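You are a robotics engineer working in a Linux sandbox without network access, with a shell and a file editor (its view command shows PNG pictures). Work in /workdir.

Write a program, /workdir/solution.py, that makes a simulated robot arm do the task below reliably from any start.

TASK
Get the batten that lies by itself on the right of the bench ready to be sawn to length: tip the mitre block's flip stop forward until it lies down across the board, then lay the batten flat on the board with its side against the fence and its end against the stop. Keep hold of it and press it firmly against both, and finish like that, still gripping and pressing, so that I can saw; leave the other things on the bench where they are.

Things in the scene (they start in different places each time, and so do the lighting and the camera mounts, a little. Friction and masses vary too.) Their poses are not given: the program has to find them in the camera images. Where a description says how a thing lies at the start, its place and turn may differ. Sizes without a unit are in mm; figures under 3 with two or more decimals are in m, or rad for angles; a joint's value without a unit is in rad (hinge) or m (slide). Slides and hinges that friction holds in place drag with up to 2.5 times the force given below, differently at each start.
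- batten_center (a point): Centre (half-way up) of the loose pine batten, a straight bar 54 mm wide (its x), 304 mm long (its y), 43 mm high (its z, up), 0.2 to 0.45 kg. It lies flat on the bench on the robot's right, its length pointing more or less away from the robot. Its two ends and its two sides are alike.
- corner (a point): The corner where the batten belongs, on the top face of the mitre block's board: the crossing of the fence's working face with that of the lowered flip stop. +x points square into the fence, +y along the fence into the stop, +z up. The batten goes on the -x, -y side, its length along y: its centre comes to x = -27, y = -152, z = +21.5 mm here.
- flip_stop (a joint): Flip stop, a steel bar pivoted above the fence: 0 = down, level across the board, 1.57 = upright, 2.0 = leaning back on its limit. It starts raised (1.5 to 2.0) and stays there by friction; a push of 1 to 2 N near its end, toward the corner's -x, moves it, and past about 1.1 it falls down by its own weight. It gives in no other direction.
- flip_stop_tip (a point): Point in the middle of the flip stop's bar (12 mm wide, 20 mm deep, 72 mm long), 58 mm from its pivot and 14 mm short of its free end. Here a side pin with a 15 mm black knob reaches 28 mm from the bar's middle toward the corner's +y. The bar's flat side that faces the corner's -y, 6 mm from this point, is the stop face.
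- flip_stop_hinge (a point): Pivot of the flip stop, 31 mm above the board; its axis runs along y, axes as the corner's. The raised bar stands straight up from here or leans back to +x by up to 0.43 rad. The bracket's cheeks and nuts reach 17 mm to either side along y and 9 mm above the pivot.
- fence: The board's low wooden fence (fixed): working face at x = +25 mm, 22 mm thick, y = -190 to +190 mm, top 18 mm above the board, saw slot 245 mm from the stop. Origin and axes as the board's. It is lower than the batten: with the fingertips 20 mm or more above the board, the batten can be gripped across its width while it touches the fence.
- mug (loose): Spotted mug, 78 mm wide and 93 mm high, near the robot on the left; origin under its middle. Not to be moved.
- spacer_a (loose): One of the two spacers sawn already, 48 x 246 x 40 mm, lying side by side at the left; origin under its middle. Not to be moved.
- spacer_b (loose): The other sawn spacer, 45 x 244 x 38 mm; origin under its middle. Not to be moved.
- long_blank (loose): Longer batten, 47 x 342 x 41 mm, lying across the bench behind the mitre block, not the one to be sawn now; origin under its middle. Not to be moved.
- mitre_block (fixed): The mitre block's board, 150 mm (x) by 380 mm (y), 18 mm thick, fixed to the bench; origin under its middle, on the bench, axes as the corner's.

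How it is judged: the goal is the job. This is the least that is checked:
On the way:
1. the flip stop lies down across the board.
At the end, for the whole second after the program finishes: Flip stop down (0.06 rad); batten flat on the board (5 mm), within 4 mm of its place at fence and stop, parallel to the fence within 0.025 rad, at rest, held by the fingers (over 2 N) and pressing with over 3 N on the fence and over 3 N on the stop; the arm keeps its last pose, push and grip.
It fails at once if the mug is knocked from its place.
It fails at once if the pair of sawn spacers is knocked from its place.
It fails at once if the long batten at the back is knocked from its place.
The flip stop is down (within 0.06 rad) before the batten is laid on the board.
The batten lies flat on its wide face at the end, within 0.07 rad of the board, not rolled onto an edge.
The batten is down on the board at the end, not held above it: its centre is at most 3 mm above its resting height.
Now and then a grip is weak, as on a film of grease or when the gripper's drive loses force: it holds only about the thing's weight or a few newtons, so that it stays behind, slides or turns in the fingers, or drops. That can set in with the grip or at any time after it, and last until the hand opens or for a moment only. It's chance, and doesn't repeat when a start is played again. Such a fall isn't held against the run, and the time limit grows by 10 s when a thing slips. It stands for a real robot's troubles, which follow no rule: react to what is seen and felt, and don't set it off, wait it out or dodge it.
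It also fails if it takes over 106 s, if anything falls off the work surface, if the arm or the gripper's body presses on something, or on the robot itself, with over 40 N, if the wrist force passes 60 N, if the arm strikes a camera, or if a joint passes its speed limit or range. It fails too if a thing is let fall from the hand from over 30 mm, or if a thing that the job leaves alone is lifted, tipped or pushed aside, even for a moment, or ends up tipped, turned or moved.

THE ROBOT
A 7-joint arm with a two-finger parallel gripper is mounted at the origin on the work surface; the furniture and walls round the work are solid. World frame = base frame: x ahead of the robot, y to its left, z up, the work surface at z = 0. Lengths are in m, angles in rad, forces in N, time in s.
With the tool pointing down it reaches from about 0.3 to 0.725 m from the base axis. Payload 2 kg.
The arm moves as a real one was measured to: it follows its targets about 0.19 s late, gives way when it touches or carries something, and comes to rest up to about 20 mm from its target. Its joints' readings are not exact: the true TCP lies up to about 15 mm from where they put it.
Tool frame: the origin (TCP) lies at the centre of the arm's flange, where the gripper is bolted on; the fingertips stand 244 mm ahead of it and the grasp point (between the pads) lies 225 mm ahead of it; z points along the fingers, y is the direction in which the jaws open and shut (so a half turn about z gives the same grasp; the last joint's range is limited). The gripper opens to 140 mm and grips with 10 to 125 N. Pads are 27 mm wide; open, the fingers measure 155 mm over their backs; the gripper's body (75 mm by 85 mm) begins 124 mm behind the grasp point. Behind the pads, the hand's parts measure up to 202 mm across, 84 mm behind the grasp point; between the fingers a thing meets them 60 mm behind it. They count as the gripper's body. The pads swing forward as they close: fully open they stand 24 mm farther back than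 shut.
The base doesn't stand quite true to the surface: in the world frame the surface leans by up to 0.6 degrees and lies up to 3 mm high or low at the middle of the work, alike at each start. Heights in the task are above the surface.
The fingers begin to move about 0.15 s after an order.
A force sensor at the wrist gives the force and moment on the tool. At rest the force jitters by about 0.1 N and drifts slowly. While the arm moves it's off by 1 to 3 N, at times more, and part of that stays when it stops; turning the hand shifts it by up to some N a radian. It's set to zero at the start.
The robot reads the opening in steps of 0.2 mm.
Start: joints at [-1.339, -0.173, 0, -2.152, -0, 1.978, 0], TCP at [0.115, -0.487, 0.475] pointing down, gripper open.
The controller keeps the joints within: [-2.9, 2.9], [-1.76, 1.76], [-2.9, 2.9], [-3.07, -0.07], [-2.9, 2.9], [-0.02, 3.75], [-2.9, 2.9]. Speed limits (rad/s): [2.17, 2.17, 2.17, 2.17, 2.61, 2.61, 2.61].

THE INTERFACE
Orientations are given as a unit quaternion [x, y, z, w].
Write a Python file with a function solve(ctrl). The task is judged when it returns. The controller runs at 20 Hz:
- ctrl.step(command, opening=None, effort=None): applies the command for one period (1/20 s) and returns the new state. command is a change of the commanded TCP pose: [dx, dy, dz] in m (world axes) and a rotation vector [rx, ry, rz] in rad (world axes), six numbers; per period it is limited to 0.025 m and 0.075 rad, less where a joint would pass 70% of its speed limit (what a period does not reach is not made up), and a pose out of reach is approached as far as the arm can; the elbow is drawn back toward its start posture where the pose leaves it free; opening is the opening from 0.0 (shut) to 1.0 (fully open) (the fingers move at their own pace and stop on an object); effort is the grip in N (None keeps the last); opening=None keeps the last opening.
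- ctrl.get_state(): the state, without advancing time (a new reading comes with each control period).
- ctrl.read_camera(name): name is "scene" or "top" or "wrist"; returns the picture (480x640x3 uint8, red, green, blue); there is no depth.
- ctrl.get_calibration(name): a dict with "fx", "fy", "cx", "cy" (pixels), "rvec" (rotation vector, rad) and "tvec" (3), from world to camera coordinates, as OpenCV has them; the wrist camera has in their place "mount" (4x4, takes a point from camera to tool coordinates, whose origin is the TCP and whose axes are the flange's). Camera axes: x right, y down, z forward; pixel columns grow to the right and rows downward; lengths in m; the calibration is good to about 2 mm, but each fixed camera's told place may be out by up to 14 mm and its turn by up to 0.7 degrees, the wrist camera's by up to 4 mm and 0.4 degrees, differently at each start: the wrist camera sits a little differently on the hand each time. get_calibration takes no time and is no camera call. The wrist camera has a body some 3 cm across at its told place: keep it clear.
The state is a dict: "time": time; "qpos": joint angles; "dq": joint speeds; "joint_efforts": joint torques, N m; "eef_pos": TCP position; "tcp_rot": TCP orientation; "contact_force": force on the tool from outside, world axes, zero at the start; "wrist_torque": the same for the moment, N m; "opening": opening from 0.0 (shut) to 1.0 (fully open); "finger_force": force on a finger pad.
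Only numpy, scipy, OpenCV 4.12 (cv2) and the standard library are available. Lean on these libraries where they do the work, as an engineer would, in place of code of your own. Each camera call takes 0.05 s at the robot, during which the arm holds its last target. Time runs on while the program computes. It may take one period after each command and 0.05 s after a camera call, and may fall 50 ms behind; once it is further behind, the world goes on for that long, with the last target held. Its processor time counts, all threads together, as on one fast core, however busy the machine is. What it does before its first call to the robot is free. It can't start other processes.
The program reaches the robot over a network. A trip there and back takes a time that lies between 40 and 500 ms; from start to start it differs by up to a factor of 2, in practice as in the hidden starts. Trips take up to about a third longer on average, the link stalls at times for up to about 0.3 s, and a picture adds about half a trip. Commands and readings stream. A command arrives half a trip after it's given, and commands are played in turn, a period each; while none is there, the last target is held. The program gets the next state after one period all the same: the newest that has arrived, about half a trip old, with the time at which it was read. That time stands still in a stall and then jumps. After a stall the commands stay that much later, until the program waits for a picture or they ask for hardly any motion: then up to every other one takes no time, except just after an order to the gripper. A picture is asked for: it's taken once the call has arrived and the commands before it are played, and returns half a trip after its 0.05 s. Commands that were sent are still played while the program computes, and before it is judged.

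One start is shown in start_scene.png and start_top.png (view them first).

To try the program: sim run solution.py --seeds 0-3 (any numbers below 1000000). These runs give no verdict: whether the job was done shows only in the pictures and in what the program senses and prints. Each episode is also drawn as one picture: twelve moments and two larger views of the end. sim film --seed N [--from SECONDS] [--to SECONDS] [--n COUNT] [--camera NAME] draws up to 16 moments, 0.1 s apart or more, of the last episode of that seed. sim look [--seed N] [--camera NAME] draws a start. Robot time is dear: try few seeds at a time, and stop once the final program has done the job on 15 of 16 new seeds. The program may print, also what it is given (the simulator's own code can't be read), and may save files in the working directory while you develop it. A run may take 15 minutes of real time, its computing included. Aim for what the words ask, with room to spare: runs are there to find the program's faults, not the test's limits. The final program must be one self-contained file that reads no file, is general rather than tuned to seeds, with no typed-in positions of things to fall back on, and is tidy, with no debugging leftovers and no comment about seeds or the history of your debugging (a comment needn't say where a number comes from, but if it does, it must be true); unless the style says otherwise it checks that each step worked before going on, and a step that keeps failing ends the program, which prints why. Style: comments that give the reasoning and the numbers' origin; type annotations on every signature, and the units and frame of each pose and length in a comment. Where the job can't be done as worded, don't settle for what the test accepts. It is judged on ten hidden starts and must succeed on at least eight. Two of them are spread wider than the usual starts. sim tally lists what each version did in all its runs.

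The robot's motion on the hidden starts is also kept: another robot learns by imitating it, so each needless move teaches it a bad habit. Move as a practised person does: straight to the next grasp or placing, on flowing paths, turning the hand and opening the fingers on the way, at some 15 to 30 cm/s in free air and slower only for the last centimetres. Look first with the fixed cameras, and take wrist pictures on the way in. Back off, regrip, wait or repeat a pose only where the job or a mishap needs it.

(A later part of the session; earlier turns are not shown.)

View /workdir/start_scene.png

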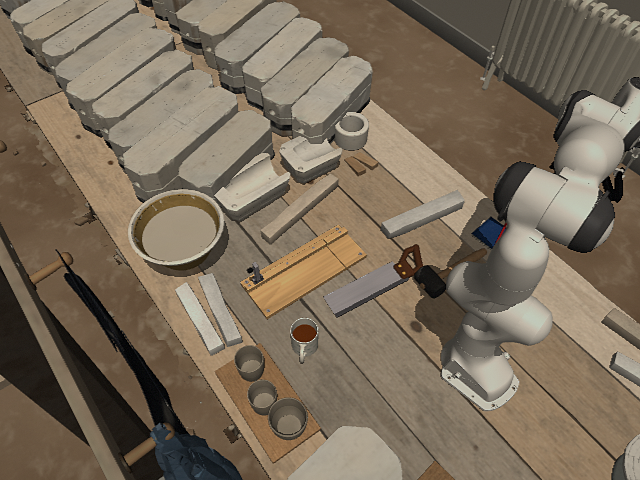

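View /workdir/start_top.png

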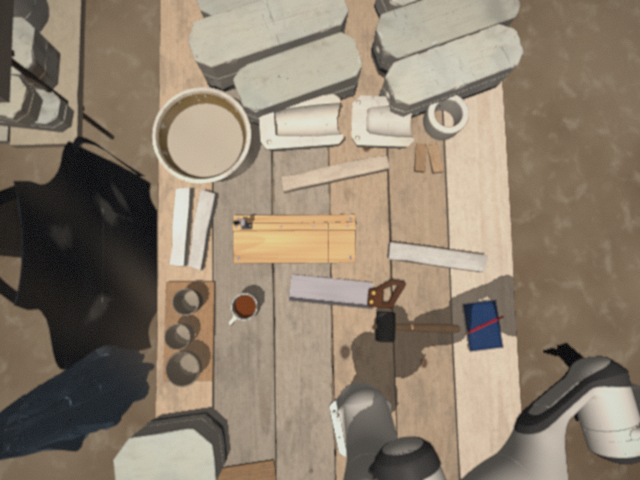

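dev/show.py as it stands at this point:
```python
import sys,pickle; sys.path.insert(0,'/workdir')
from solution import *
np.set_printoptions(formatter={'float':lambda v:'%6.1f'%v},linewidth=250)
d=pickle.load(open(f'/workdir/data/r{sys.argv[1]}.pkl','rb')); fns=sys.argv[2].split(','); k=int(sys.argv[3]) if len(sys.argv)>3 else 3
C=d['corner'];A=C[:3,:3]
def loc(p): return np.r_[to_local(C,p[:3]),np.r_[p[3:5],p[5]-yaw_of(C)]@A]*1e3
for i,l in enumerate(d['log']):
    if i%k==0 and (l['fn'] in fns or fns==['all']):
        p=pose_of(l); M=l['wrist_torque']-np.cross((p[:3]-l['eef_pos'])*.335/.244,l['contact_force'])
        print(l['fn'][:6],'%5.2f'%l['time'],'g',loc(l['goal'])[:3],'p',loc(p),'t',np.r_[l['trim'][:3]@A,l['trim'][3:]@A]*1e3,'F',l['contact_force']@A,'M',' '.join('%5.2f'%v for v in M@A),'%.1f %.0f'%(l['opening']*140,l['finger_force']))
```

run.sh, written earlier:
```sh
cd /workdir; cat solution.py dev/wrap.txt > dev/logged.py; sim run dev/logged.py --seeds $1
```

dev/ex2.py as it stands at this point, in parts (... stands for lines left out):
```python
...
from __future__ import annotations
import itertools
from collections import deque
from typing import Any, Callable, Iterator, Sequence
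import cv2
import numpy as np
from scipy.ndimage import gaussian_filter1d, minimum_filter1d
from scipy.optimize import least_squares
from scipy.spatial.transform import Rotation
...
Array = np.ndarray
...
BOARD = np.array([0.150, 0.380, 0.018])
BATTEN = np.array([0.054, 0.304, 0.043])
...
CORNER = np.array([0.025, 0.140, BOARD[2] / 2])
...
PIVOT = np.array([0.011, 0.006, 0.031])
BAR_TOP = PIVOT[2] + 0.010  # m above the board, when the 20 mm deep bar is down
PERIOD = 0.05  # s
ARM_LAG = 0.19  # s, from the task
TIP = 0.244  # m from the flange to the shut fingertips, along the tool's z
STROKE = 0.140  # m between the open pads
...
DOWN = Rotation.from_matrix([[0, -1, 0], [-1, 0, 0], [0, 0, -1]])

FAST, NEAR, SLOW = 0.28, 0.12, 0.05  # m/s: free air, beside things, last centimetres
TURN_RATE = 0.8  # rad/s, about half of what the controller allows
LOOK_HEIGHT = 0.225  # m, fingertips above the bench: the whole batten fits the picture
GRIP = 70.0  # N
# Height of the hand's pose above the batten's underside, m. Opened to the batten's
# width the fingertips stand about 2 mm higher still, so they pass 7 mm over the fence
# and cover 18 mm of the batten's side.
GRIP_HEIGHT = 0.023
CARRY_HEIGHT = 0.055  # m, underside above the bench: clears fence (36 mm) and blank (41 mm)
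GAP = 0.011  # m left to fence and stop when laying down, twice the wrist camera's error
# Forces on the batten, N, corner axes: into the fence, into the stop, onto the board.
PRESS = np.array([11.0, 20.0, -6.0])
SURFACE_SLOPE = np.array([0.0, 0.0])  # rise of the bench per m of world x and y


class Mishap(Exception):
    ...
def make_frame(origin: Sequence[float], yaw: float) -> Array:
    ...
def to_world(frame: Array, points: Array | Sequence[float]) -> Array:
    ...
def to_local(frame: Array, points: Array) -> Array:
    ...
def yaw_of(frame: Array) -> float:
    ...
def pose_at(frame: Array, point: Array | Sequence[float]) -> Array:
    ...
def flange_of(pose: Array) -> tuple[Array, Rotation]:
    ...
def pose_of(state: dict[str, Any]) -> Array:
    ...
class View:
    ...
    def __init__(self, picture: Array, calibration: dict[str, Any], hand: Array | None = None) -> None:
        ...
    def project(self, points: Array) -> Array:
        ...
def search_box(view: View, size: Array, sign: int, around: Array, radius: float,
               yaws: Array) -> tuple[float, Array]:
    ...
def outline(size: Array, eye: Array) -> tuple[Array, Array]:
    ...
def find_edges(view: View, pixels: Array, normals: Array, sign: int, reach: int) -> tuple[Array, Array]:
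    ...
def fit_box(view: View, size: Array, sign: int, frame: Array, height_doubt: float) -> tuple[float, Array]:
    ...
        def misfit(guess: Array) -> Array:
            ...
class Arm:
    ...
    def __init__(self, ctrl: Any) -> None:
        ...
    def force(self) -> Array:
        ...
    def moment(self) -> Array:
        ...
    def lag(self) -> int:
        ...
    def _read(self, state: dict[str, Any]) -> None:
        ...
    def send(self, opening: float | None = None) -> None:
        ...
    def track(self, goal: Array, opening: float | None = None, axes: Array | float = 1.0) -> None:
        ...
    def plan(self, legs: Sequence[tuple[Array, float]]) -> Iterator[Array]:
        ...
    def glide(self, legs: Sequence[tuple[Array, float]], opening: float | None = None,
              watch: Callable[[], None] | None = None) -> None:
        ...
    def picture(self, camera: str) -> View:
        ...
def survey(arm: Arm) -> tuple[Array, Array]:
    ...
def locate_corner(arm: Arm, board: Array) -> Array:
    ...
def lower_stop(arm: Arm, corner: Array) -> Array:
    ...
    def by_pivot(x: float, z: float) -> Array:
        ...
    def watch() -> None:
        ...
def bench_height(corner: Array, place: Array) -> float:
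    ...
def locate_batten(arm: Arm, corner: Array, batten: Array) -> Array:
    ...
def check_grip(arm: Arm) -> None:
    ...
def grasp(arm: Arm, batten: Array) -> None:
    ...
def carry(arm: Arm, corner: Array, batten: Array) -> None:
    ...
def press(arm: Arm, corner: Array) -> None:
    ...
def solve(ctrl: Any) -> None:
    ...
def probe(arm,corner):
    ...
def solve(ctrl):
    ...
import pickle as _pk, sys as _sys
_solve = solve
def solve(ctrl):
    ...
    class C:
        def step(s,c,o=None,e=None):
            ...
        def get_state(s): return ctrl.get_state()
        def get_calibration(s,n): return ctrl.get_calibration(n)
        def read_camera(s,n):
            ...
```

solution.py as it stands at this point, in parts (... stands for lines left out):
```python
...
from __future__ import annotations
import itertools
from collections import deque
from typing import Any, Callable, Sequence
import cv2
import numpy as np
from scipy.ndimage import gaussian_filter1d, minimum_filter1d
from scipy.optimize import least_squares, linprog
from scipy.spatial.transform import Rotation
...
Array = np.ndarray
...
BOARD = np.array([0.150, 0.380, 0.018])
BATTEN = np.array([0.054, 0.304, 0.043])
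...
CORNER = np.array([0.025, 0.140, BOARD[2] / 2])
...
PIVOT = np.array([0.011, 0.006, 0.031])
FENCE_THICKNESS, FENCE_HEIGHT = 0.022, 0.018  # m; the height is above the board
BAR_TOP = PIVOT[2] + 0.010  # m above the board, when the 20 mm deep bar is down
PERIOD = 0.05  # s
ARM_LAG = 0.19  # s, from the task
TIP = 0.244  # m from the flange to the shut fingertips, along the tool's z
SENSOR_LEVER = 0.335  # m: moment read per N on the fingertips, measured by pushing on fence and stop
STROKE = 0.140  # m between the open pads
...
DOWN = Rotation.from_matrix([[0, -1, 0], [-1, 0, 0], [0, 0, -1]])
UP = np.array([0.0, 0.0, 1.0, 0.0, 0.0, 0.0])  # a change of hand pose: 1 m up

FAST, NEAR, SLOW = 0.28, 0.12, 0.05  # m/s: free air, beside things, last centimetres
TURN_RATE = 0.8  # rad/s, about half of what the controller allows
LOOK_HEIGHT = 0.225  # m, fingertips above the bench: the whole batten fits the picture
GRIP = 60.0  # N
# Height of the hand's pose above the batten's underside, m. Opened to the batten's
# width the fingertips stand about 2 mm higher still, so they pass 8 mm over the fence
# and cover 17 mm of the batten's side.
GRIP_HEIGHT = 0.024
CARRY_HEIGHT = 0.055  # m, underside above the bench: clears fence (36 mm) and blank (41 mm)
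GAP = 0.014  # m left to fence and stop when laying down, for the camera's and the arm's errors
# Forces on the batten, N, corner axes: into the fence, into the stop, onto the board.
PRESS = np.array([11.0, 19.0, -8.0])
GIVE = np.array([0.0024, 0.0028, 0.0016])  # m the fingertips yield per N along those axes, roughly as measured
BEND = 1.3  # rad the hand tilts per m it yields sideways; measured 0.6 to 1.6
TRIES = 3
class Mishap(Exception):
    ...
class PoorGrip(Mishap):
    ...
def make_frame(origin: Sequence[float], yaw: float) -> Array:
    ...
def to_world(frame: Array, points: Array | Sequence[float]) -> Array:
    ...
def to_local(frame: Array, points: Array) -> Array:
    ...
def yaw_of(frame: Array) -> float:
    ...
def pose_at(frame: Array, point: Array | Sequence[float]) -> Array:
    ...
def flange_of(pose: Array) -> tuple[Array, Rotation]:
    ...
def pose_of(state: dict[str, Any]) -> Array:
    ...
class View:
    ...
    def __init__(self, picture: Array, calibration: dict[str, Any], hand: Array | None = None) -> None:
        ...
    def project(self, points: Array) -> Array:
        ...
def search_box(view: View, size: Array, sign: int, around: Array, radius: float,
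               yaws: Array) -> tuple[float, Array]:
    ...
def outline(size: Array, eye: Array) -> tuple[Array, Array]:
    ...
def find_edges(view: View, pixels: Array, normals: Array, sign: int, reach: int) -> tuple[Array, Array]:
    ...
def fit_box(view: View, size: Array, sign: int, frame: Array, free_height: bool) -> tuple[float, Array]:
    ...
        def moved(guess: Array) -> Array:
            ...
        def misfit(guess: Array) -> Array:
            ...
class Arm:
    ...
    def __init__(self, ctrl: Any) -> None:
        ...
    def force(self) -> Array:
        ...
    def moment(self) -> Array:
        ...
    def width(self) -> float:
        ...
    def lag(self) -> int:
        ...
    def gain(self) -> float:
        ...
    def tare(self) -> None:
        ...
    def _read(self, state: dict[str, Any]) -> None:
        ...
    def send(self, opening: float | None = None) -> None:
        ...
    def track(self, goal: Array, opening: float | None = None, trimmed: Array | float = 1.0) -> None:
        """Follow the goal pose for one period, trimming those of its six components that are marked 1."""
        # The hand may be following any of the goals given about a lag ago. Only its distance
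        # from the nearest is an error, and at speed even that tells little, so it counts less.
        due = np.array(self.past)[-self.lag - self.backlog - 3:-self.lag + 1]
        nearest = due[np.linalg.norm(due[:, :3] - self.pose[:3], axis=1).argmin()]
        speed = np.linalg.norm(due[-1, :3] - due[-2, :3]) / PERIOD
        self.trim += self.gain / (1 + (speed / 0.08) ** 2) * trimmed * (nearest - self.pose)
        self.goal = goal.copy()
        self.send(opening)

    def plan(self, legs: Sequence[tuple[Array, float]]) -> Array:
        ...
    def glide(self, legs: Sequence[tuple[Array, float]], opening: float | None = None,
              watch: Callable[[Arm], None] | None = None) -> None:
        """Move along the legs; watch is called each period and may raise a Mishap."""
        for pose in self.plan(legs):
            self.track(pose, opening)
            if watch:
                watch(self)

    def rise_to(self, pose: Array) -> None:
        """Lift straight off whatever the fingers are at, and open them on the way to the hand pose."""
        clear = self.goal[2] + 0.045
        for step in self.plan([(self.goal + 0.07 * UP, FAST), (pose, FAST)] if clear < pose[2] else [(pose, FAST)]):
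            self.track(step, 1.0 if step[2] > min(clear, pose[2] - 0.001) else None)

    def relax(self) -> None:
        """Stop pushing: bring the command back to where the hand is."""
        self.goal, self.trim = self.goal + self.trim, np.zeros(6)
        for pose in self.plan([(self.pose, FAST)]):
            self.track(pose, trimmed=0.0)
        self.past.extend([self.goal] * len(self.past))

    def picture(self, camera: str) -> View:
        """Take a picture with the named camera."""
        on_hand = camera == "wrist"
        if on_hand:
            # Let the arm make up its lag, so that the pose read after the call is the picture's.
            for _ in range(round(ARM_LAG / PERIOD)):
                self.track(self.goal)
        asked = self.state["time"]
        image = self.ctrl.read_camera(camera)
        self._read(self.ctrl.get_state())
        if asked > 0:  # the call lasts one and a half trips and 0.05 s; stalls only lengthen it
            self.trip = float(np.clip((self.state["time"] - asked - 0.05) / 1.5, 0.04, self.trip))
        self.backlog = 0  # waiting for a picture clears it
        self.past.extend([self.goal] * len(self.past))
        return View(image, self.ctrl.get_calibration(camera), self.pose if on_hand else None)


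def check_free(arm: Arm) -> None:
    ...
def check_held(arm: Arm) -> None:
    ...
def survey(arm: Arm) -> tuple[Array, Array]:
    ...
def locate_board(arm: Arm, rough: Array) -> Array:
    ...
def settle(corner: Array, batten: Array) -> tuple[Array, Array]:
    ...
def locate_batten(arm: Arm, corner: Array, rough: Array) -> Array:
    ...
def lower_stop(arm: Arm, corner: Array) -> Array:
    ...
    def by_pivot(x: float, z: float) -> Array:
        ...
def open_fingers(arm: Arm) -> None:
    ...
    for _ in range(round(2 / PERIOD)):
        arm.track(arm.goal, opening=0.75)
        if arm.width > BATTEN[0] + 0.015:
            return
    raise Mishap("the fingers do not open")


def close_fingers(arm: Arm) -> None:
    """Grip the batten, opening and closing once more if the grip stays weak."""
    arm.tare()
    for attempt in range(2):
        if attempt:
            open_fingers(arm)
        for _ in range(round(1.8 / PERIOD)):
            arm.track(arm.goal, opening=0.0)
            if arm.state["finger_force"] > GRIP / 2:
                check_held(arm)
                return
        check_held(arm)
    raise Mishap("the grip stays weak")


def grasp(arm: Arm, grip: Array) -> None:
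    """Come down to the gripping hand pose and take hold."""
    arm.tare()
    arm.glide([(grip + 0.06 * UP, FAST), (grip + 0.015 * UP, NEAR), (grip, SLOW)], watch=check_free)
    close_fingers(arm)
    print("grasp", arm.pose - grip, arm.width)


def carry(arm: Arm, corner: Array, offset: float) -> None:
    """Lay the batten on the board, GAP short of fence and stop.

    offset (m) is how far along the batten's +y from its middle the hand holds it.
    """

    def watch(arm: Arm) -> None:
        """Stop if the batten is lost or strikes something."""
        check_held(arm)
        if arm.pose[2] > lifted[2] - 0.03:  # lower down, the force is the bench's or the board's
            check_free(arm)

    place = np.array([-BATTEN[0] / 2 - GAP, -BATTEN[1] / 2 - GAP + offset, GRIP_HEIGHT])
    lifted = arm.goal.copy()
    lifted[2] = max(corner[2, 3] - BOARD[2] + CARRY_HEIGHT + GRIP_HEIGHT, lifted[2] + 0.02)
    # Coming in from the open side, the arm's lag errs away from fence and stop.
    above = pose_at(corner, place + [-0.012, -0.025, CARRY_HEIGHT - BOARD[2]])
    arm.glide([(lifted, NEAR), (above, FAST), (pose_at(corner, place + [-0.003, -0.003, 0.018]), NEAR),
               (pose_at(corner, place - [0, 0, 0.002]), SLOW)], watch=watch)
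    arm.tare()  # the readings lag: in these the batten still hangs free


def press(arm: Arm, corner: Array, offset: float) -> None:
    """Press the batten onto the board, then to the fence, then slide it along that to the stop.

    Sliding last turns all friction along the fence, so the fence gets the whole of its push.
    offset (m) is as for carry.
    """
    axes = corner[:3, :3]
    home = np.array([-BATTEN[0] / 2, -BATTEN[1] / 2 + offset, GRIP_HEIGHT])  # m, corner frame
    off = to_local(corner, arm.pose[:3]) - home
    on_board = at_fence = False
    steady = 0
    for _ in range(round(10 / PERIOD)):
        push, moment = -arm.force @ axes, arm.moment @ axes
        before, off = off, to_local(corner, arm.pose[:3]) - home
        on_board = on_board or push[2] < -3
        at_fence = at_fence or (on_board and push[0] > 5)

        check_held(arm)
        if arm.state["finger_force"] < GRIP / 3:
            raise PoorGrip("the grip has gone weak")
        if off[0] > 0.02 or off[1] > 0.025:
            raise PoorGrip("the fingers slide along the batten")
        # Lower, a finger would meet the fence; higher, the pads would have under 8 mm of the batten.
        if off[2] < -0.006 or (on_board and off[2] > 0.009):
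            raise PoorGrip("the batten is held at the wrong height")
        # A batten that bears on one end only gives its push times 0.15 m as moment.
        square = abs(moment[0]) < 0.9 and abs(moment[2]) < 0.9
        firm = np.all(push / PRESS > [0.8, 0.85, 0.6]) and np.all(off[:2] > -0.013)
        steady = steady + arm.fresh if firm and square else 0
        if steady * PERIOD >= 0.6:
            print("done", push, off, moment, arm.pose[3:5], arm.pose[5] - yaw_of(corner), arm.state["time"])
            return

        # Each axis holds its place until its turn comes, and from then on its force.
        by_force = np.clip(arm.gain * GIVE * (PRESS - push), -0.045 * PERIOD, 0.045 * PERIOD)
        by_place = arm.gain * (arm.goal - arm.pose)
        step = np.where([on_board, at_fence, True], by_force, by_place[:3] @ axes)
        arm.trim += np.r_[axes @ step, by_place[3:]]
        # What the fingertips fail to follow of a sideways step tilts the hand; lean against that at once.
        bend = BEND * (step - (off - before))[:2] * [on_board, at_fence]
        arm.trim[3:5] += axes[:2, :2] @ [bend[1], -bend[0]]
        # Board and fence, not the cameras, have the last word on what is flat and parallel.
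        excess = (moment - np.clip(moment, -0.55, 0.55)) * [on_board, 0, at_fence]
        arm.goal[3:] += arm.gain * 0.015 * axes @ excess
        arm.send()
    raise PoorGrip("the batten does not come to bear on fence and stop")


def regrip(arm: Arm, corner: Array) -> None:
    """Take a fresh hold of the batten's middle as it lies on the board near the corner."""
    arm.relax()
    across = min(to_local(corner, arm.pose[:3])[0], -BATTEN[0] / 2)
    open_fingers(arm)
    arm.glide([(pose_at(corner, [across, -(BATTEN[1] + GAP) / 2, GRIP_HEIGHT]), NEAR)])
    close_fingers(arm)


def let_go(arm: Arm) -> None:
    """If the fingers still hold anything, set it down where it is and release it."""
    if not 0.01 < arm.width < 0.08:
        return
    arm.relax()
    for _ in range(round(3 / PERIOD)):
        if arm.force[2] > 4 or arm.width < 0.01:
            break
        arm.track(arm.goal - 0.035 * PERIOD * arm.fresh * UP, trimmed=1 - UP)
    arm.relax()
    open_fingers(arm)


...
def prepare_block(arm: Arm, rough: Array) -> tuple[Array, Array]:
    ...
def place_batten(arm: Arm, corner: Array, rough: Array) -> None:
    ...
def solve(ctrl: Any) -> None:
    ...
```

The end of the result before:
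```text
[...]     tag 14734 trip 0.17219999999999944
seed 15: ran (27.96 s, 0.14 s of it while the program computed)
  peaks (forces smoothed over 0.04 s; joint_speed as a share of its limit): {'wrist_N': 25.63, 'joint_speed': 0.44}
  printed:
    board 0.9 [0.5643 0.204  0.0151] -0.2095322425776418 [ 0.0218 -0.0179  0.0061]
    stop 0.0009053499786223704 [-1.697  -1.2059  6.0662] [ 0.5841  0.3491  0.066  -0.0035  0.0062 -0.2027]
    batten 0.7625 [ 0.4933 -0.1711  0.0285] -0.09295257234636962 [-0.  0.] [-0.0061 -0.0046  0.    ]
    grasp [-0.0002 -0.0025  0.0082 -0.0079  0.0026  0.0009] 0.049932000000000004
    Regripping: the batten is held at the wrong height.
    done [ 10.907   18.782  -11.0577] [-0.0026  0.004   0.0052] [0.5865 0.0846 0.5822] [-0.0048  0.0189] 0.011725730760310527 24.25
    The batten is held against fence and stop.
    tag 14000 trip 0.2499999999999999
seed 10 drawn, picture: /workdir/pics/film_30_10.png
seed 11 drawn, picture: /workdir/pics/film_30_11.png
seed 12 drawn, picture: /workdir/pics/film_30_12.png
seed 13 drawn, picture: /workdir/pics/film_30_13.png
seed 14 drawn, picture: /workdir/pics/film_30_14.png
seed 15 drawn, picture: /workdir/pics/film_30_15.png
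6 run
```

```bash
cd /workdir; cat > dev/t3.py <<'E'
import sys,pickle,glob; sys.path.insert(0,'/workdir')
from solution import *
np.set_printoptions(formatter={'float':lambda v:'%6.1f'%v},linewidth=250)
import os
for f in sorted(glob.glob('data/r*.pkl'),key=os.path.getmtime):
    L=pickle.load(open(f,'rb'))['log']; fn=[l['fn'] for l in L]
    if 'close_fingers' not in fn: continue
    g=fn.index('grasp'); a=fn.index('close_fingers'); b=fn.index('carry')
    e=lambda i:(pose_of(L[i])-L[i]['goal']-L[i-8]['trim'])*1e3
    print(f[6:11],'r%.2f'%np.hypot(*L[a]['goal'][:2]),'trim',np.array([L[i]['trim'][2] for i in(g,g+10,a,a+8,b-1)])*1e3,'p-g',np.array([(pose_of(L[i])-L[i]['goal'])[2] for i in(a,a+4,a+8,a+12,b-3,b-1)])*1e3,'p-cmd',e(b-3),b-a)
E
python3 dev/t3.py; python3 dev/show.py 14000 grasp,close_fingers 2 | head -30; python3 dev/show.py 14734 carry,relax,let_go,open_fingers,locate_batten 2 | sed -n '22,70p'
```

```text
13799 r0.66 trim [   0.3    3.3   -2.6   -0.7    1.7] p-g [   1.0   -3.0   -4.4   -5.3   -5.1   -3.9] p-cmd [  -1.9   -3.4   -2.8  -16.3   20.0   -4.4] 14
12498 r0.59 trim [  -1.1    3.0    1.1   -0.1   -0.2] p-g [   5.9    1.9    1.1   -0.1    0.2    0.3] p-cmd [  -3.1   -2.0   -0.3  -13.0   20.8  -11.8] 14
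13471 r0.57 trim [  -1.1    3.3   -0.2   -0.7   -0.1] p-g [   3.4    0.3   -0.7   -1.9   -1.6   -0.6] p-cmd [  -4.1   -1.5   -1.0  -11.5   24.9  -12.8] 14
14364 r0.59 trim [   1.9    3.7    1.0   -0.4   -0.8] p-g [   9.3    3.0    1.4    0.6    0.3    1.4] p-cmd [  -3.4   -2.0    0.3  -13.8   21.6  -12.5] 16
10593 r0.62 trim [  -3.4    1.9   -1.4   -1.8   -0.8] p-g [   6.8    0.4   -1.1   -1.9   -2.5   -1.2] p-cmd [  -3.1   -2.4   -0.6  -14.9   22.2  -13.3] 17
14246 r0.69 trim [  -0.3    3.0    0.7    0.0    0.5] p-g [   5.5    0.9   -0.3   -1.6   -1.6   -1.1] p-cmd [  -2.2   -0.8   -1.8   -7.3   19.6  -14.7] 15
12482 r0.60 trim [  -4.1    1.3    1.4    0.6    0.1] p-g [   8.2    2.4    1.6    1.2    1.2    0.5] p-cmd [  -4.1   -1.3    0.3   -9.6   25.9  -13.6] 16
10022 r0.50 trim [   0.9    5.2   -7.3   -9.2   -4.9] p-g [  13.0    1.9   -3.7   -6.6   -7.9   -6.9] p-cmd [  -5.2   -2.0    1.5  -14.3   24.9  -11.1] 18
12243 r0.61 trim [   0.5    3.5    3.7    3.1    1.5] p-g [   6.5    3.6    3.6    3.0    2.7    3.7] p-cmd [  -2.6   -2.4   -0.9  -14.6   21.0  -12.3] 16
11632 r0.65 trim [   1.3    3.5    3.5    2.9    1.4] p-g [   9.6    4.8    3.5    2.7    2.4    3.4] p-cmd [  -2.0   -1.4   -1.1   -8.7   19.8  -14.6] 16
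12297 r0.66 trim [  -2.2    2.3    2.5    2.3    1.1] p-g [   6.9    3.9    2.9    2.4    1.9    2.2] p-cmd [  -3.0   -1.5   -0.7   -9.3   22.8  -12.2] 17
15114 r0.70 trim [  -3.5    1.9    2.1    2.2    1.3] p-g [  13.3    9.5    3.5    1.4    1.1    0.9] p-cmd [  -3.6   -1.9   -1.1  -11.7   25.8  -13.8] 19
14000 r0.52 trim [  -1.0    5.3    5.8    4.2    1.1] p-g [  13.5    7.4    6.5    6.7    6.7    8.2] p-cmd [  -4.4   -1.9    1.5  -15.3   21.4  -11.7] 16
14734 r0.72 trim [   1.6    3.7    3.7    2.7    2.1] p-g [   5.6    2.7    2.0    0.6    1.0    0.5] p-cmd [  -0.4    0.7   -2.5   -0.2   13.0  -16.7] 14
grasp 12.21 g [ -17.0 -481.5  206.8] p [ -20.7 -479.8  197.4   17.7  -11.5  123.5] t [  -7.1   -2.4   -1.0   11.5   -1.5  -14.7] F [   0.0   -0.5    0.6] M  0.17 -0.05 -0.00 140.0 0
grasp 12.30 g [ -17.0 -482.2  204.3] p [ -20.7 -479.6  197.4   17.5  -11.5  124.0] t [  -6.6   -2.6    0.3    9.1    0.0  -10.0] F [  -0.0   -0.4    0.7] M  0.13 -0.05 -0.01 140.0 0
grasp 12.42 g [ -16.9 -484.8  195.2] p [ -20.8 -479.8  197.4   17.5  -11.5  123.7] t [  -6.1   -2.9    1.6    6.8    1.5   -5.2] F [  -0.0   -0.4    0.6] M  0.12 -0.07 -0.01 140.0 0
grasp 12.52 g [ -16.9 -489.9  177.4] p [ -20.8 -480.0  197.4   17.5  -11.5  123.4] t [  -5.6   -3.1    2.9    4.4    3.1   -0.4] F [  -0.0   -0.4    0.6] M  0.12 -0.06 -0.01 140.0 0
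grasp 12.61 g [ -16.8 -496.9  153.0] p [ -20.9 -480.1  197.5   17.2  -11.0  125.0] t [  -5.1   -3.3    4.1    2.1    4.6    4.4] F [  -0.1   -0.3    0.6] M  0.09 -0.08 -0.01 140.0 0
grasp 12.71 g [ -16.6 -504.5  126.3] p [ -21.0 -480.3  197.6   16.5  -11.1  128.0] t [  -4.6   -3.4    5.3   -0.1    6.0    8.8] F [   0.3   -0.1    0.5] M  0.07  0.06 -0.01 140.0 0
grasp 12.82 g [ -16.5 -511.7  100.3] p [ -21.4 -482.0  196.4   15.4   -8.7  130.3] t [  -4.2   -3.6    5.8   -1.6    7.0   11.5] F [   0.5    0.6    1.5] M -0.13  0.09  0.01 140.0 0
grasp 12.92 g [ -16.5 -517.3   77.5] p [ -23.6 -486.2  188.7   13.7    0.7  130.3] t [  -4.1   -3.7    5.8   -2.1    7.3   12.3] F [  -0.2    0.3    2.1] M -0.05 -0.09 -0.00 140.0 0
grasp 13.01 g [ -16.4 -520.5   59.3] p [ -23.6 -492.4  173.4   10.5    4.3  128.6] t [  -4.0   -3.7    5.8   -2.3    7.2   12.7] F [   0.1    0.2    2.3] M -0.01 -0.03  0.00 140.0 0
grasp 13.11 g [ -16.4 -521.6   45.2] p [ -23.2 -501.0  149.1    4.9    8.2  125.8] t [  -3.9   -3.7    5.7   -2.4    7.2   12.9] F [  -0.6   -0.4    1.1] M  0.18 -0.27 -0.01 140.0 0
grasp 13.22 g [ -16.4 -521.7   33.6] p [ -23.5 -510.9  119.1   -2.8   13.9  122.3] t [  -3.8   -3.7    5.7   -2.4    7.1   13.0] F [   0.3    0.0    1.3] M  0.02 -0.02 -0.00 140.0 0
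grasp 13.30 g [ -16.4 -521.7   24.0] p [ -24.1 -518.0   96.8   -9.1   18.6  119.8] t [  -3.7   -3.6    5.7   -2.4    6.9   13.1] F [   1.0   -0.4   -0.1] M  0.15  0.23 -0.00 140.0 0
grasp 13.42 g [ -16.4 -521.7   16.7] p [ -25.2 -525.6   70.6  -17.0   24.0  117.6] t [  -3.6   -3.5    5.7   -2.2    6.6   13.2] F [   0.2   -0.3   -0.3] M  0.09 -0.05  0.01 140.0 0
grasp 13.52 g [ -16.4 -521.7   11.5] p [ -25.6 -528.6   53.9  -20.5   26.2  116.9] t [  -3.4   -3.3    5.6   -1.7    5.9   13.3] F [  -0.3   -0.3   -0.7] M  0.12 -0.19  0.00 140.0 0
grasp 13.61 g [ -16.4 -521.7    8.2] p [ -25.4 -529.0   42.6  -21.5   26.3  117.0] t [  -3.0   -3.0    5.6   -0.9    4.9   13.3] F [  -0.0   -0.9   -0.5] M  0.37 -0.13 -0.02 140.0 0
grasp 13.71 g [ -16.4 -521.7    6.5] p [ -25.0 -528.4   33.1  -21.6   25.4  117.6] t [  -2.6   -2.7    5.7    0.1    3.6   13.2] F [   0.1   -0.8   -0.9] M  0.37 -0.08 -0.02 140.0 0
grasp 13.82 g [ -16.4 -521.7    6.0] p [ -24.6 -527.7   25.1  -21.4   24.5  118.1] t [  -2.1   -2.3    5.8    1.5    2.0   13.2] F [   0.4   -0.2    0.5] M  0.16  0.03 -0.01 140.0 0
close_ 13.92 g [ -16.4 -521.7    6.0] p [ -24.3 -527.4   19.5  -21.0   23.8  118.3] t [  -1.4   -1.8    5.8    3.3    0.0   13.0] F [  -0.5    0.3    0.2] M -0.01 -0.31  0.00 140.0 0
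close_ 14.02 g [ -16.4 -521.7    6.0] p [ -24.0 -527.3   15.5  -20.4   23.1  118.3] t [  -0.6   -1.2    5.8    5.4   -2.5   12.9] F [   0.0   -0.0    0.0] M  0.09 -0.11 -0.00 140.0 0
close_ 14.11 g [ -16.4 -521.7    6.0] p [ -23.5 -527.1   13.4  -19.6   22.2  118.2] t [   0.3   -0.5    5.5    7.9   -5.2   12.7] F [  -0.2   -0.1   -0.0] M  0.13 -0.19 -0.01 140.0 0
close_ 14.19 g [ -16.4 -521.7    6.0] p [ -22.9 -526.9   12.5  -18.6   21.0  118.1] t [   1.2    0.2    4.9   10.4   -8.1   12.4] F [  -0.4   -0.3    0.2] M  0.20 -0.23 -0.01 140.0 0
close_ 14.32 g [ -16.4 -521.7    6.0] p [ -21.9 -526.3   12.5  -16.4   18.1  117.9] t [   2.1    0.8    4.2   12.9  -10.8   12.2] F [   0.2   -0.5   -0.1] M  0.24 -0.07 -0.02 130.2 0
close_ 14.42 g [ -16.4 -521.7    6.0] p [ -21.0 -525.7   12.6  -14.1   15.6  117.8] t [   2.8    1.4    3.3   15.0  -13.2   12.1] F [   0.1   -0.1    0.1] M  0.10 -0.08  0.00 105.1 0
close_ 14.52 g [ -16.4 -521.7    6.0] p [ -20.1 -525.0   12.7  -11.6   12.7  117.6] t [   3.4    1.9    2.4   16.8  -15.2   11.9] F [   0.1   -0.1    0.5] M  0.10 -0.08 -0.00 80.3 0
close_ 14.62 g [ -16.4 -521.7    6.0] p [ -17.3 -524.3   13.1   -9.2    4.5  117.5] t [   3.8    2.4    1.5   18.2  -16.7   11.8] F [   1.3   -0.2    1.0] M  0.10  0.09  0.01 55.2 0
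close_ 19.52 g [ -41.7 -159.0   24.0] p [ -48.6 -168.6   28.5   10.0   -3.0   18.2] t [  -2.8    1.7    4.0   19.1   -3.8   11.2] F [   0.7    0.1    0.6] M  0.01  0.16  0.01 104.9 0
close_ 19.62 g [ -41.7 -159.0   24.0] p [ -50.3 -166.7   27.6    8.7   -1.8   22.9] t [  -2.4    1.9    4.3   20.2   -4.4   10.7] F [  -0.1   -0.1    0.5] M  0.11 -0.09 -0.01 104.9 0
close_ 19.71 g [ -41.7 -159.0   24.0] p [ -51.3 -165.2   26.5    7.6   -0.6   26.1] t [  -1.6    2.2    4.5   20.6   -4.8    8.9] F [   0.2   -0.0    0.6] M  0.09 -0.01  0.01 104.9 0
close_ 19.82 g [ -41.7 -159.0   24.0] p [ -51.3 -164.4   25.9    7.0   -0.3   27.6] t [  -0.4    2.8    4.4   20.2   -4.9    5.9] F [   0.2   -0.1    0.4] M  0.09 -0.00  0.00 104.9 0
close_ 19.90 g [ -41.7 -159.0   24.0] p [ -50.7 -164.3   26.0    6.8   -1.0   27.5] t [   0.8    3.5    4.2   19.4   -4.9    2.3] F [   0.1    0.1    0.2] M  0.03 -0.06  0.00 86.9 0
locate  9.97 g [  25.4 -456.9  184.8] p [   0.5 -358.8  165.6   -6.8  -21.9 -198.2] t [  -4.3    3.6    1.1   17.7   -8.0  -11.3] F [  -0.3    0.3   -0.5] M -0.06 -0.14  0.00 140.0 0
locate 10.07 g [  29.2 -484.1  190.1] p [   3.6 -385.4  170.7   -6.8  -20.9 -210.9] t [  -4.1    3.6    1.1   17.8   -7.7  -11.0] F [   0.2   -0.1   -0.6] M  0.07  0.03 -0.00 140.0 0
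locate 10.17 g [  33.0 -511.2  195.4] p [   6.9 -412.0  175.7   -6.9  -19.5 -223.7] t [  -4.0    3.6    1.1   17.9   -7.5  -10.6] F [   0.5    1.1   -0.2] M -0.34  0.14 -0.01 140.0 0
locate 10.27 g [  36.6 -536.5  200.3] p [  10.3 -438.6  180.7   -6.8  -18.0 -236.5] t [  -3.8    3.7    1.1   18.0   -7.2  -10.2] F [   0.4    1.3    0.7] M -0.38  0.08 -0.01 140.0 0
locate 10.37 g [  39.3 -555.9  204.1] p [  13.7 -465.3  186.0   -6.6  -16.4 -249.5] t [  -3.7    3.6    1.1   18.1   -7.0   -9.9] F [  -0.5    0.8   -1.1] M -0.22 -0.21 -0.01 140.0 0
locate 10.47 g [  40.8 -566.8  206.2] p [  17.0 -491.9  191.4   -6.3  -14.8 -262.5] t [  -3.5    3.7    1.1   18.1   -6.8   -9.5] F [  -0.3    0.1   -0.2] M  0.00 -0.18 -0.00 140.0 0
locate 10.57 g [  41.3 -570.4  206.9] p [  20.3 -517.7  196.7   -5.9  -13.2 -275.1] t [  -3.3    3.7    1.1   18.2   -6.6   -9.1] F [   0.5    0.5    0.5] M -0.19  0.10 -0.01 140.0 0
locate 10.67 g [  41.4 -570.8  207.0] p [  23.4 -540.8  200.9   -5.5  -11.6 -286.0] t [  -3.1    3.8    1.1   18.3   -6.4   -8.5] F [  -0.3   -0.6    0.1] M  0.11 -0.16  0.01 140.0 0
locate 10.77 g [  41.4 -570.8  207.0] p [  26.0 -558.5  203.2   -6.1   -9.3 -294.0] t [  -2.6    3.9    1.1   18.5   -6.0   -7.4] F [   0.1   -0.4   -0.1] M -0.01 -0.03 -0.00 140.0 0
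locate 10.87 g [  41.4 -570.8  207.0] p [  28.3 -569.0  203.4   -7.6   -6.3 -298.1] t [  -1.3    4.1    1.3   19.2   -5.1   -4.4] F [   0.1   -0.8    0.0] M  0.13 -0.02  0.00 140.0 0
carry 13.68 g [  25.5 -617.5    6.1] p [  28.5 -618.8    7.7    2.5   -3.2 -277.1] t [   1.1   -1.9    2.1   -4.5  -15.6   18.7] F [   0.8   -0.5   -2.0] M  0.04  0.01 -0.00 50.8 64
carry 13.77 g [  25.5 -617.5    7.2] p [  28.3 -618.7    6.9    1.7   -3.2 -275.6] t [   0.6   -1.7    1.8   -4.9  -15.1   18.2] F [  -0.4    0.6    2.0] M  0.03  0.03 -0.07 50.8 64
carry 13.87 g [  25.5 -617.5   11.3] p [  28.4 -618.8    6.9    1.0   -3.3 -274.4] t [   0.1   -1.4    1.7   -5.2  -14.5   17.4] F [  -0.9    0.9    2.3] M -0.06 -0.20  0.01 50.8 63
carry 13.97 g [  25.5 -617.5   19.2] p [  28.3 -619.0    5.9   -0.4   -3.7 -273.0] t [  -0.4   -1.2    1.6   -5.3  -13.9   16.4] F [  -0.1    0.5    1.1] M -0.08 -0.10 -0.04 53.6 11
carry 14.07 g [  25.5 -617.5   30.1] p [  28.3 -619.2    5.4   -1.2   -4.2 -272.2] t [  -0.9   -0.9    1.6   -5.2  -13.3   15.2] F [   0.2    0.6    0.7] M -0.13 -0.05 -0.05 53.6 10
carry 14.17 g [  25.3 -616.7   41.7] p [  28.3 -619.3    5.5   -1.5   -4.2 -271.3] t [  -1.3   -0.7    1.7   -5.0  -12.6   13.9] F [   0.4    0.4   -1.1] M -0.09 -0.06 -0.04 53.6 10
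carry 14.28 g [  24.4 -611.7   51.5] p [  28.7 -620.1    7.3   -4.0   -5.5 -269.7] t [  -1.7   -0.4    1.8   -4.8  -12.1   13.0] F [  -0.4    0.8   -2.0] M -0.17 -0.04  0.01 53.6 10
carry 14.38 g [  22.0 -598.7   57.8] p [  30.0 -621.6   12.5   -8.8  -10.4 -268.6] t [  -1.9   -0.2    2.0   -4.4  -11.7   12.2] F [  -0.0    0.4   -2.2] M -0.07  0.11  0.01 53.6 9
carry 14.47 g [  18.1 -577.3   60.5] p [  30.8 -622.3   22.2  -12.1  -14.7 -267.4] t [  -2.2    0.0    2.1   -3.9  -11.1   11.6] F [  -0.9    0.6   -0.5] M -0.12  0.02  0.04 53.1 5
relax 14.57 g [  13.4 -564.4   62.9] p [  31.9 -621.0   35.0  -13.6  -19.5 -264.6] t [   0.0    0.0    0.0    0.0    0.0    0.0] F [  -0.7   -0.9   -0.8] M  0.24 -0.28 -0.00 13.7 0
relax 14.68 g [  14.1 -566.6   61.6] p [  33.5 -615.1   47.0  -13.1  -26.7 -256.8] t [   0.0    0.0    0.0    0.0    0.0    0.0] F [  -0.3   -1.5    0.8] M  0.37 -0.16  0.00 0.0 0
relax 14.76 g [  16.5 -574.5   56.9] p [  32.4 -603.8   53.2   -7.6  -27.9 -244.9] t [   0.0    0.0    0.0    0.0    0.0    0.0] F [   0.0   -1.9    0.4] M  0.44 -0.04  0.04 0.0 0
relax 14.88 g [  20.9 -589.0   48.1] p [  27.2 -581.3   57.3    3.5  -18.2 -228.1] t [   0.0    0.0    0.0    0.0    0.0    0.0] F [  -0.0    1.1   -0.0] M -0.21 -0.01  0.01 0.0 0
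relax 14.97 g [  25.9 -605.3   38.3] p [  23.6 -569.1   58.6    8.0  -10.6 -220.6] t [   0.0    0.0    0.0    0.0    0.0    0.0] F [  -0.3    2.1    0.5] M -0.46 -0.13 -0.01 0.0 0
relax 15.08 g [  29.3 -616.6   31.5] p [  21.0 -567.7   57.3    9.1   -6.7 -220.5] t [   0.0    0.0    0.0    0.0    0.0    0.0] F [   0.3    0.7    0.6] M -0.09  0.05 -0.00 0.0 0
relax 15.18 g [  30.7 -621.2   28.7] p [  19.1 -572.9   53.9    7.4   -7.0 -228.0] t [   0.0    0.0    0.0    0.0    0.0    0.0] F [  -0.2    1.0    0.9] M -0.22 -0.12 -0.01 0.0 0
relax 15.28 g [  30.9 -621.9   28.3] p [  17.1 -583.9   47.1    4.9   -6.8 -242.2] t [   0.0    0.0    0.0    0.0    0.0    0.0] F [  -0.6    1.0    0.4] M -0.27 -0.20 -0.01 0.0 0
relax 15.37 g [  30.7 -621.1   28.7] p [  17.1 -596.3   39.2    2.6   -6.4 -256.2] t [   0.0    0.0    0.0    0.0    0.0    0.0] F [  -0.5   -0.2   -0.2] M  0.00 -0.20 -0.00 0.0 0
relax 15.47 g [  29.0 -616.5   31.0] p [  18.4 -607.8   30.3    1.4   -5.7 -268.2] t [   0.0    0.0    0.0    0.0    0.0    0.0] F [  -0.4   -0.9   -0.3] M  0.20 -0.17  0.01 0.0 0
relax 15.56 g [  25.4 -606.5   35.9] p [  19.9 -612.5   25.7    0.9   -5.3 -272.2] t [   0.0    0.0    0.0    0.0    0.0    0.0] F [   0.1   -1.0   -0.4] M  0.24 -0.01  0.00 0.0 0
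relax 15.68 g [  21.1 -594.9   41.6] p [  22.7 -614.8   25.0   -1.4   -8.2 -272.4] t [   0.0    0.0    0.0    0.0    0.0    0.0] F [  -0.3    0.1   -0.1] M  0.02 -0.15  0.00 0.0 0
relax 15.78 g [  18.2 -586.9   45.6] p [  23.8 -615.0   26.0   -2.2  -10.1 -271.9] t [   0.0    0.0    0.0    0.0    0.0    0.0] F [  -0.3   -0.5    0.3] M  0.13 -0.17 -0.00 0.0 0
relax 15.87 g [  17.2 -584.2   46.9] p [  25.4 -612.9   26.3   -0.8  -11.6 -268.9] t [   0.0    0.0    0.0    0.0    0.0    0.0] F [  -0.8   -0.3   -0.6] M  0.03 -0.29  0.02 0.0 0
relax 15.98 g [  17.1 -583.9   47.1] p [  28.3 -606.3   29.0    1.7  -14.6 -260.5] t [   0.0    0.0    0.0    0.0    0.0    0.0] F [  -0.0   -0.1   -0.8] M -0.02 -0.10  0.01 0.0 0
open_f 16.07 g [  17.1 -583.9   47.1] p [  29.1 -599.0   32.8    4.1  -15.8 -252.4] t [  -2.0    3.6    3.0    0.4    1.4    2.8] F [  -0.1    0.5   -0.4] M -0.15 -0.10  0.01 0.0 0
open_f 16.18 g [  17.1 -583.9   47.1] p [  28.7 -592.0   37.6    5.7  -16.9 -245.1] t [  -4.0    5.8    5.2    0.5    3.0    4.2] F [   0.2    0.6    0.1] M -0.13  0.02  0.00 0.0 0
open_f 16.27 g [  17.1 -583.9   47.1] p [  27.6 -588.9   40.5    6.4  -17.2 -242.6] t [  -6.0    7.1    6.7    0.3    4.7    4.6] F [  -0.1    0.1   -0.1] M -0.01 -0.06  0.00 0.0 0
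open_f 16.38 g [  17.1 -583.9   47.1] p [  25.5 -587.1   42.2    7.1  -16.1 -241.6] t [  -7.7    7.8    7.7    0.0    6.4    4.6] F [   0.2   -0.1   -0.4] M  0.03  0.02  0.00 16.2 0
open_f 16.46 g [  17.1 -583.9   47.1] p [  23.5 -585.7   43.3    7.5  -14.6 -240.7] t [  -9.0    8.3    8.5   -0.4    8.0    4.5] F [   0.1   -0.2   -0.2] M  0.06 -0.01  0.00 36.9 0
open_f 16.57 g [  17.1 -583.9   47.1] p [  21.1 -583.8   45.0    7.8  -12.9 -239.3] t [ -10.0    8.5    9.1   -0.8    9.2    4.2] F [  -0.2    0.4   -0.2] M -0.13 -0.09 -0.00 66.1 0
locate 16.68 g [  17.1 -583.9   47.2] p [  19.2 -582.7   46.4    7.7  -11.7 -238.3] t [ -10.6    8.5    9.4   -1.4   10.2    3.6] F [   0.4    0.3   -0.2] M -0.10  0.09  0.00 91.2 0
locate 16.77 g [  17.1 -583.9   49.9] p [  17.6 -581.9   47.6    7.3  -10.6 -237.6] t [ -10.9    8.2    9.4   -1.8   11.0    2.9] F [  -0.0    0.3    0.3] M -0.09 -0.05 -0.00 104.9 0
locate 16.88 g [  17.1 -583.9   59.3] p [  16.3 -581.4   48.4    6.9   -9.6 -237.0] t [ -10.9    7.9    9.3   -2.2   11.6    2.1] F [  -0.2   -0.3    0.3] M  0.10 -0.09 -0.00 104.9 0
locate 16.98 g [  17.3 -584.0   77.8] p [  15.3 -581.1   49.0    6.4   -8.8 -236.5] t [ -10.7    7.4    9.0   -2.6   12.0    1.2] F [   0.2    0.1    0.0] M -0.03  0.02  0.00 104.9 0
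locate 17.07 g [  18.7 -584.2  103.0] p [  15.2 -581.2   50.0    5.4   -9.2 -236.0] t [ -10.4    6.9    8.8   -2.8   12.4    0.3] F [   0.4    0.2   -0.3] M -0.06  0.07  0.01 104.9 0
locate 17.18 g [  22.2 -584.8  130.4] p [  14.7 -581.1   53.5    4.7   -9.2 -235.5] t [ -10.2    6.6    8.7   -2.8   12.7   -0.5] F [   0.3    0.1   -1.0] M -0.06  0.04  0.00 104.9 0
locate 17.27 g [  27.6 -585.8  157.3] p [  12.9 -580.1   62.9    6.0   -6.7 -234.9] t [ -10.0    6.5    8.7   -2.8   12.7   -0.8] F [  -0.7    1.0   -2.0] M -0.32 -0.29  0.00 104.9 0
locate 17.38 g [  33.4 -586.9  180.8] p [  12.0 -579.4   83.8    7.7   -4.1 -233.9] t [  -9.9    6.4    8.6   -2.9   12.7   -0.9] F [  -0.3    1.0   -1.9] M -0.32 -0.13 -0.01 111.0 0
locate 17.48 g [  37.6 -587.7  197.1] p [  13.4 -579.5  111.5    8.1   -4.3 -232.7] t [  -9.9    6.3    8.6   -2.9   12.7   -1.0] F [  -0.3   -0.3   -1.1] M  0.11 -0.12 -0.01 135.7 0
```

```bash
cd /workdir; python3 - <<'E'
s=open('solution.py').read()
def rep(a,b):
    global s
    assert s.count(a)==1,a
    s=s.replace(a,b)
def between(a,b,new):
    global s
    i=s.index(a); j=s.index(b,i); s=s[:i]+new+s[j:]
rep("        speed = np.linalg.norm(due[-1, :3] - due[-2, :3]) / PERIOD\n","        speed = max(np.linalg.norm(due[-1, :3] - due[-2, :3]), np.linalg.norm(goal[:3] - self.goal[:3])) / PERIOD\n")
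rep("(speed / 0.08) ** 2","(speed / 0.05) ** 2")
between("    def plan(","        changes =",'''    def start_move(self, legs: Sequence[tuple[Array, float]]) -> Array:
        """Goals, one a period, along legs of (hand pose, speed in m/s), with corners and ends rounded."""
        # Friction errs with the direction of travel, so the last move's trim is of no use to this one.
        self.goal, self.trim = self.goal + self.trim, np.zeros(6)
        poses = np.array([self.goal] + [pose for pose, _ in legs])
''')
s=s.replace("self.plan(","self.start_move(").replace("arm.plan(","arm.start_move(")
between("    def rise_to","    def picture",'''    def rise_to(self, pose: Array) -> None:
        """Go to a hand pose up at looking height, opening the fingers once they are clear."""
        if self.goal[2] > pose[2] - 0.1:  # up there already
            self.glide([(pose, FAST)], opening=1.0)
            return
        clear = self.pose[2] + 0.04
        for goal in self.start_move([(np.r_[self.goal[:2], clear + 0.03, self.goal[3:]], FAST), (pose, FAST)]):
            self.track(goal, 1.0 if goal[2] > clear else None)

    def relax(self) -> None:
        """Stop pushing: bring the command back to where the hand is, and let the readings catch up."""
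        for goal in [*self.start_move([(self.pose, FAST)]), *[self.pose] * (self.lag // 2)]:
            self.track(goal, trimmed=0.0)
        self.past.extend([self.goal] * len(self.past))

''')
rep('''    if not 0.01 < arm.width < 0.08:
        return
''','''    if arm.width < 0.02 or arm.state["finger_force"] < 1:
        return
''')
rep('''        if arm.force[2] > 4 or arm.width < 0.01:
            break
''','''        if arm.width < 0.02:  # it has slipped out after all
            return
        if arm.force[2] > 4:
            break
''')
rep("GRIP_HEIGHT = 0.024","GRIP_HEIGHT = 0.023\n# Its limits, m: lower, the fingertips are under the task's 20 mm; higher, they cover under 8 mm.\nLOWEST_GRIP, HIGHEST_GRIP = 0.018, 0.033")
rep("pass 8 mm over the fence\n# and cover 17 mm","pass 7 mm over the fence\n# and cover 18 mm")
rep("        # Lower, a finger would meet the fence; higher, the pads would have under 8 mm of the batten.\n","")
rep("off[2] < -0.006 or (on_board and off[2] > 0.009)","off[2] < LOWEST_GRIP or (on_board and off[2] > HIGHEST_GRIP)")
rep("-BATTEN[1] / 2 + offset, GRIP_HEIGHT])  # m, corner frame","-BATTEN[1] / 2 + offset, 0.0])  # m, corner frame: on the board under the hand")
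rep('''NEAR)])
    close_fingers(arm)
''','''NEAR)])
    for _ in range(round(1.5 / PERIOD)):  # so short a move is mostly friction: give the trim time
        if abs(arm.goal[2] - arm.pose[2]) < 0.002:
            break
        arm.track(arm.goal)
    close_fingers(arm)
''')
rep("[-0.012, -0.025, CARRY","[-0.010, -0.025, CARRY")
open('solution.py','w').write(s)
E
bash dev/run.sh 15-18 | tee /tmp/o
```

```text
seed 15: ran (32.88 s, 0.12 s of it while the program computed)
  peaks (forces smoothed over 0.04 s; joint_speed as a share of its limit): {'wrist_N': 22.82, 'joint_speed': 0.44}
  printed:
    board 0.9125 [0.5644 0.2044 0.015 ] -0.2094130844799638 [ 0.0219 -0.0175  0.006 ]
    stop 0.0009724103451212648 [-1.6688 -1.198   6.3552] [ 0.5847  0.3492  0.066  -0.0084  0.0072 -0.1989]
    batten 0.75 [ 0.4936 -0.1714  0.0285] -0.09358489289829046 [-0.  0.] [-0.0059 -0.0052  0.    ]
    grasp [ 0.0007 -0.0019  0.0042 -0.0089  0.0035 -0.0026] 0.050388
    Mishap: the hand ran into something.
    batten 0.875 [0.5322 0.1795 0.0465] -0.20538727679485344 [-0.  0.] [0.0082 0.0035 0.    ]
    grasp [ 0.0004 -0.0002  0.0024 -0.0071  0.0028 -0.0066] 0.050844
    done [ 9.3597 18.8619 -9.2655] [-0.0028  0.002   0.0261] [-0.3404  0.2348 -0.5756] [-0.0002  0.0236] 0.0013555661985432677 29.275
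    The batten is held against fence and stop.
    tag 14000 trip 0.2499999999999999
seed 16: ran (23.12 s, 0.13 s of it while the program computed)
  peaks (forces smoothed over 0.04 s; joint_speed as a share of its limit): {'wrist_N': 26.68, 'joint_speed': 0.4}
  printed:
    board 0.9125 [0.524  0.1531 0.0131] -0.08551872004745642 [ 0.0236 -0.0146  0.0041]
    stop 0.0018937105854752515 [-1.2417 -1.6594  6.6484] [ 0.5258  0.2971  0.065  -0.0136  0.0076 -0.0779]
    batten 0.85 [ 0.5857 -0.3189  0.0275] -0.3709436029714707 [-0.  0.] [-0.0031 -0.0151  0.    ]
    grasp [-0.     -0.0003  0.0005 -0.0008  0.0078 -0.0074] 0.051984
    done [ 12.5021  18.571  -14.3174] [-0.003   0.0047  0.0254] [0.7935 0.0257 0.4154] [-0.0137  0.0253] -0.0001348827026182997 19.5917
    The batten is held against fence and stop.
    tag 12199 trip 0.2110666666666667
seed 17: ran (24.66 s, 0.11 s of it while the program computed)
  peaks (forces smoothed over 0.04 s; joint_speed as a share of its limit): {'wrist_N': 24.75, 'joint_speed': 0.44}
  printed:
    board 0.9125 [0.5503 0.2068 0.0143] -0.08299495413517897 [ 0.0201 -0.0187  0.0053]
    stop 0.0014333009783301098 [-0.9432 -1.5135  6.7194] [ 0.5527  0.3522  0.0658 -0.0107  0.0049 -0.0763]
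    batten 0.8375 [ 0.5003 -0.2762  0.0283] 0.022261043845592292 [-0.  0.] [-0.0071 -0.0119  0.    ]
    grasp [-0.     -0.0015  0.0017 -0.0039  0.0091 -0.0024] 0.050616
    done [ 12.2146  20.1086 -12.7231] [-0.0048  0.0053  0.0276] [0.3927 0.2642 0.2296] [0.0009 0.0144] 0.00011685520041092301 21.1333
    The batten is held against fence and stop.
    tag 14626 trip 0.2111333333333332
seed 18: ran (23.63 s, 0.12 s of it while the program computed)
  peaks (forces smoothed over 0.04 s; joint_speed as a share of its limit): {'wrist_N': 25.76, 'joint_speed': 0.41}
  printed:
    board 0.85 [0.5714 0.1642 0.0147] -0.197697055990082 [ 0.0172 -0.0207  0.0057]
    stop 0.0009180539880000657 [-0.9107 -0.4876  6.646 ] [ 0.5903  0.3087  0.0656 -0.0091  0.0057 -0.1916]
    batten 0.85 [ 0.5565 -0.2515  0.0281] -0.36529494064074186 [-0.  0.] [-0.0033 -0.011   0.    ]
    grasp [-0.0007 -0.0013  0.0014 -0.0054  0.0117 -0.0043] 0.050844
    done [ 11.1442  19.0755 -11.179 ] [-0.006   0.0056  0.0265] [0.1827 0.3215 0.2775] [-0.0006  0.0114] -0.0008198479330605024 20.3333
    The batten is held against fence and stop.
    tag 14995 trip 0.2111333333333332
seed 15 drawn, picture: /workdir/pics/film_34_15.png
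seed 16 drawn, picture: /workdir/pics/film_34_16.png
seed 17 drawn, picture: /workdir/pics/film_34_17.png
seed 18 drawn, picture: /workdir/pics/film_34_18.png
4 run
```

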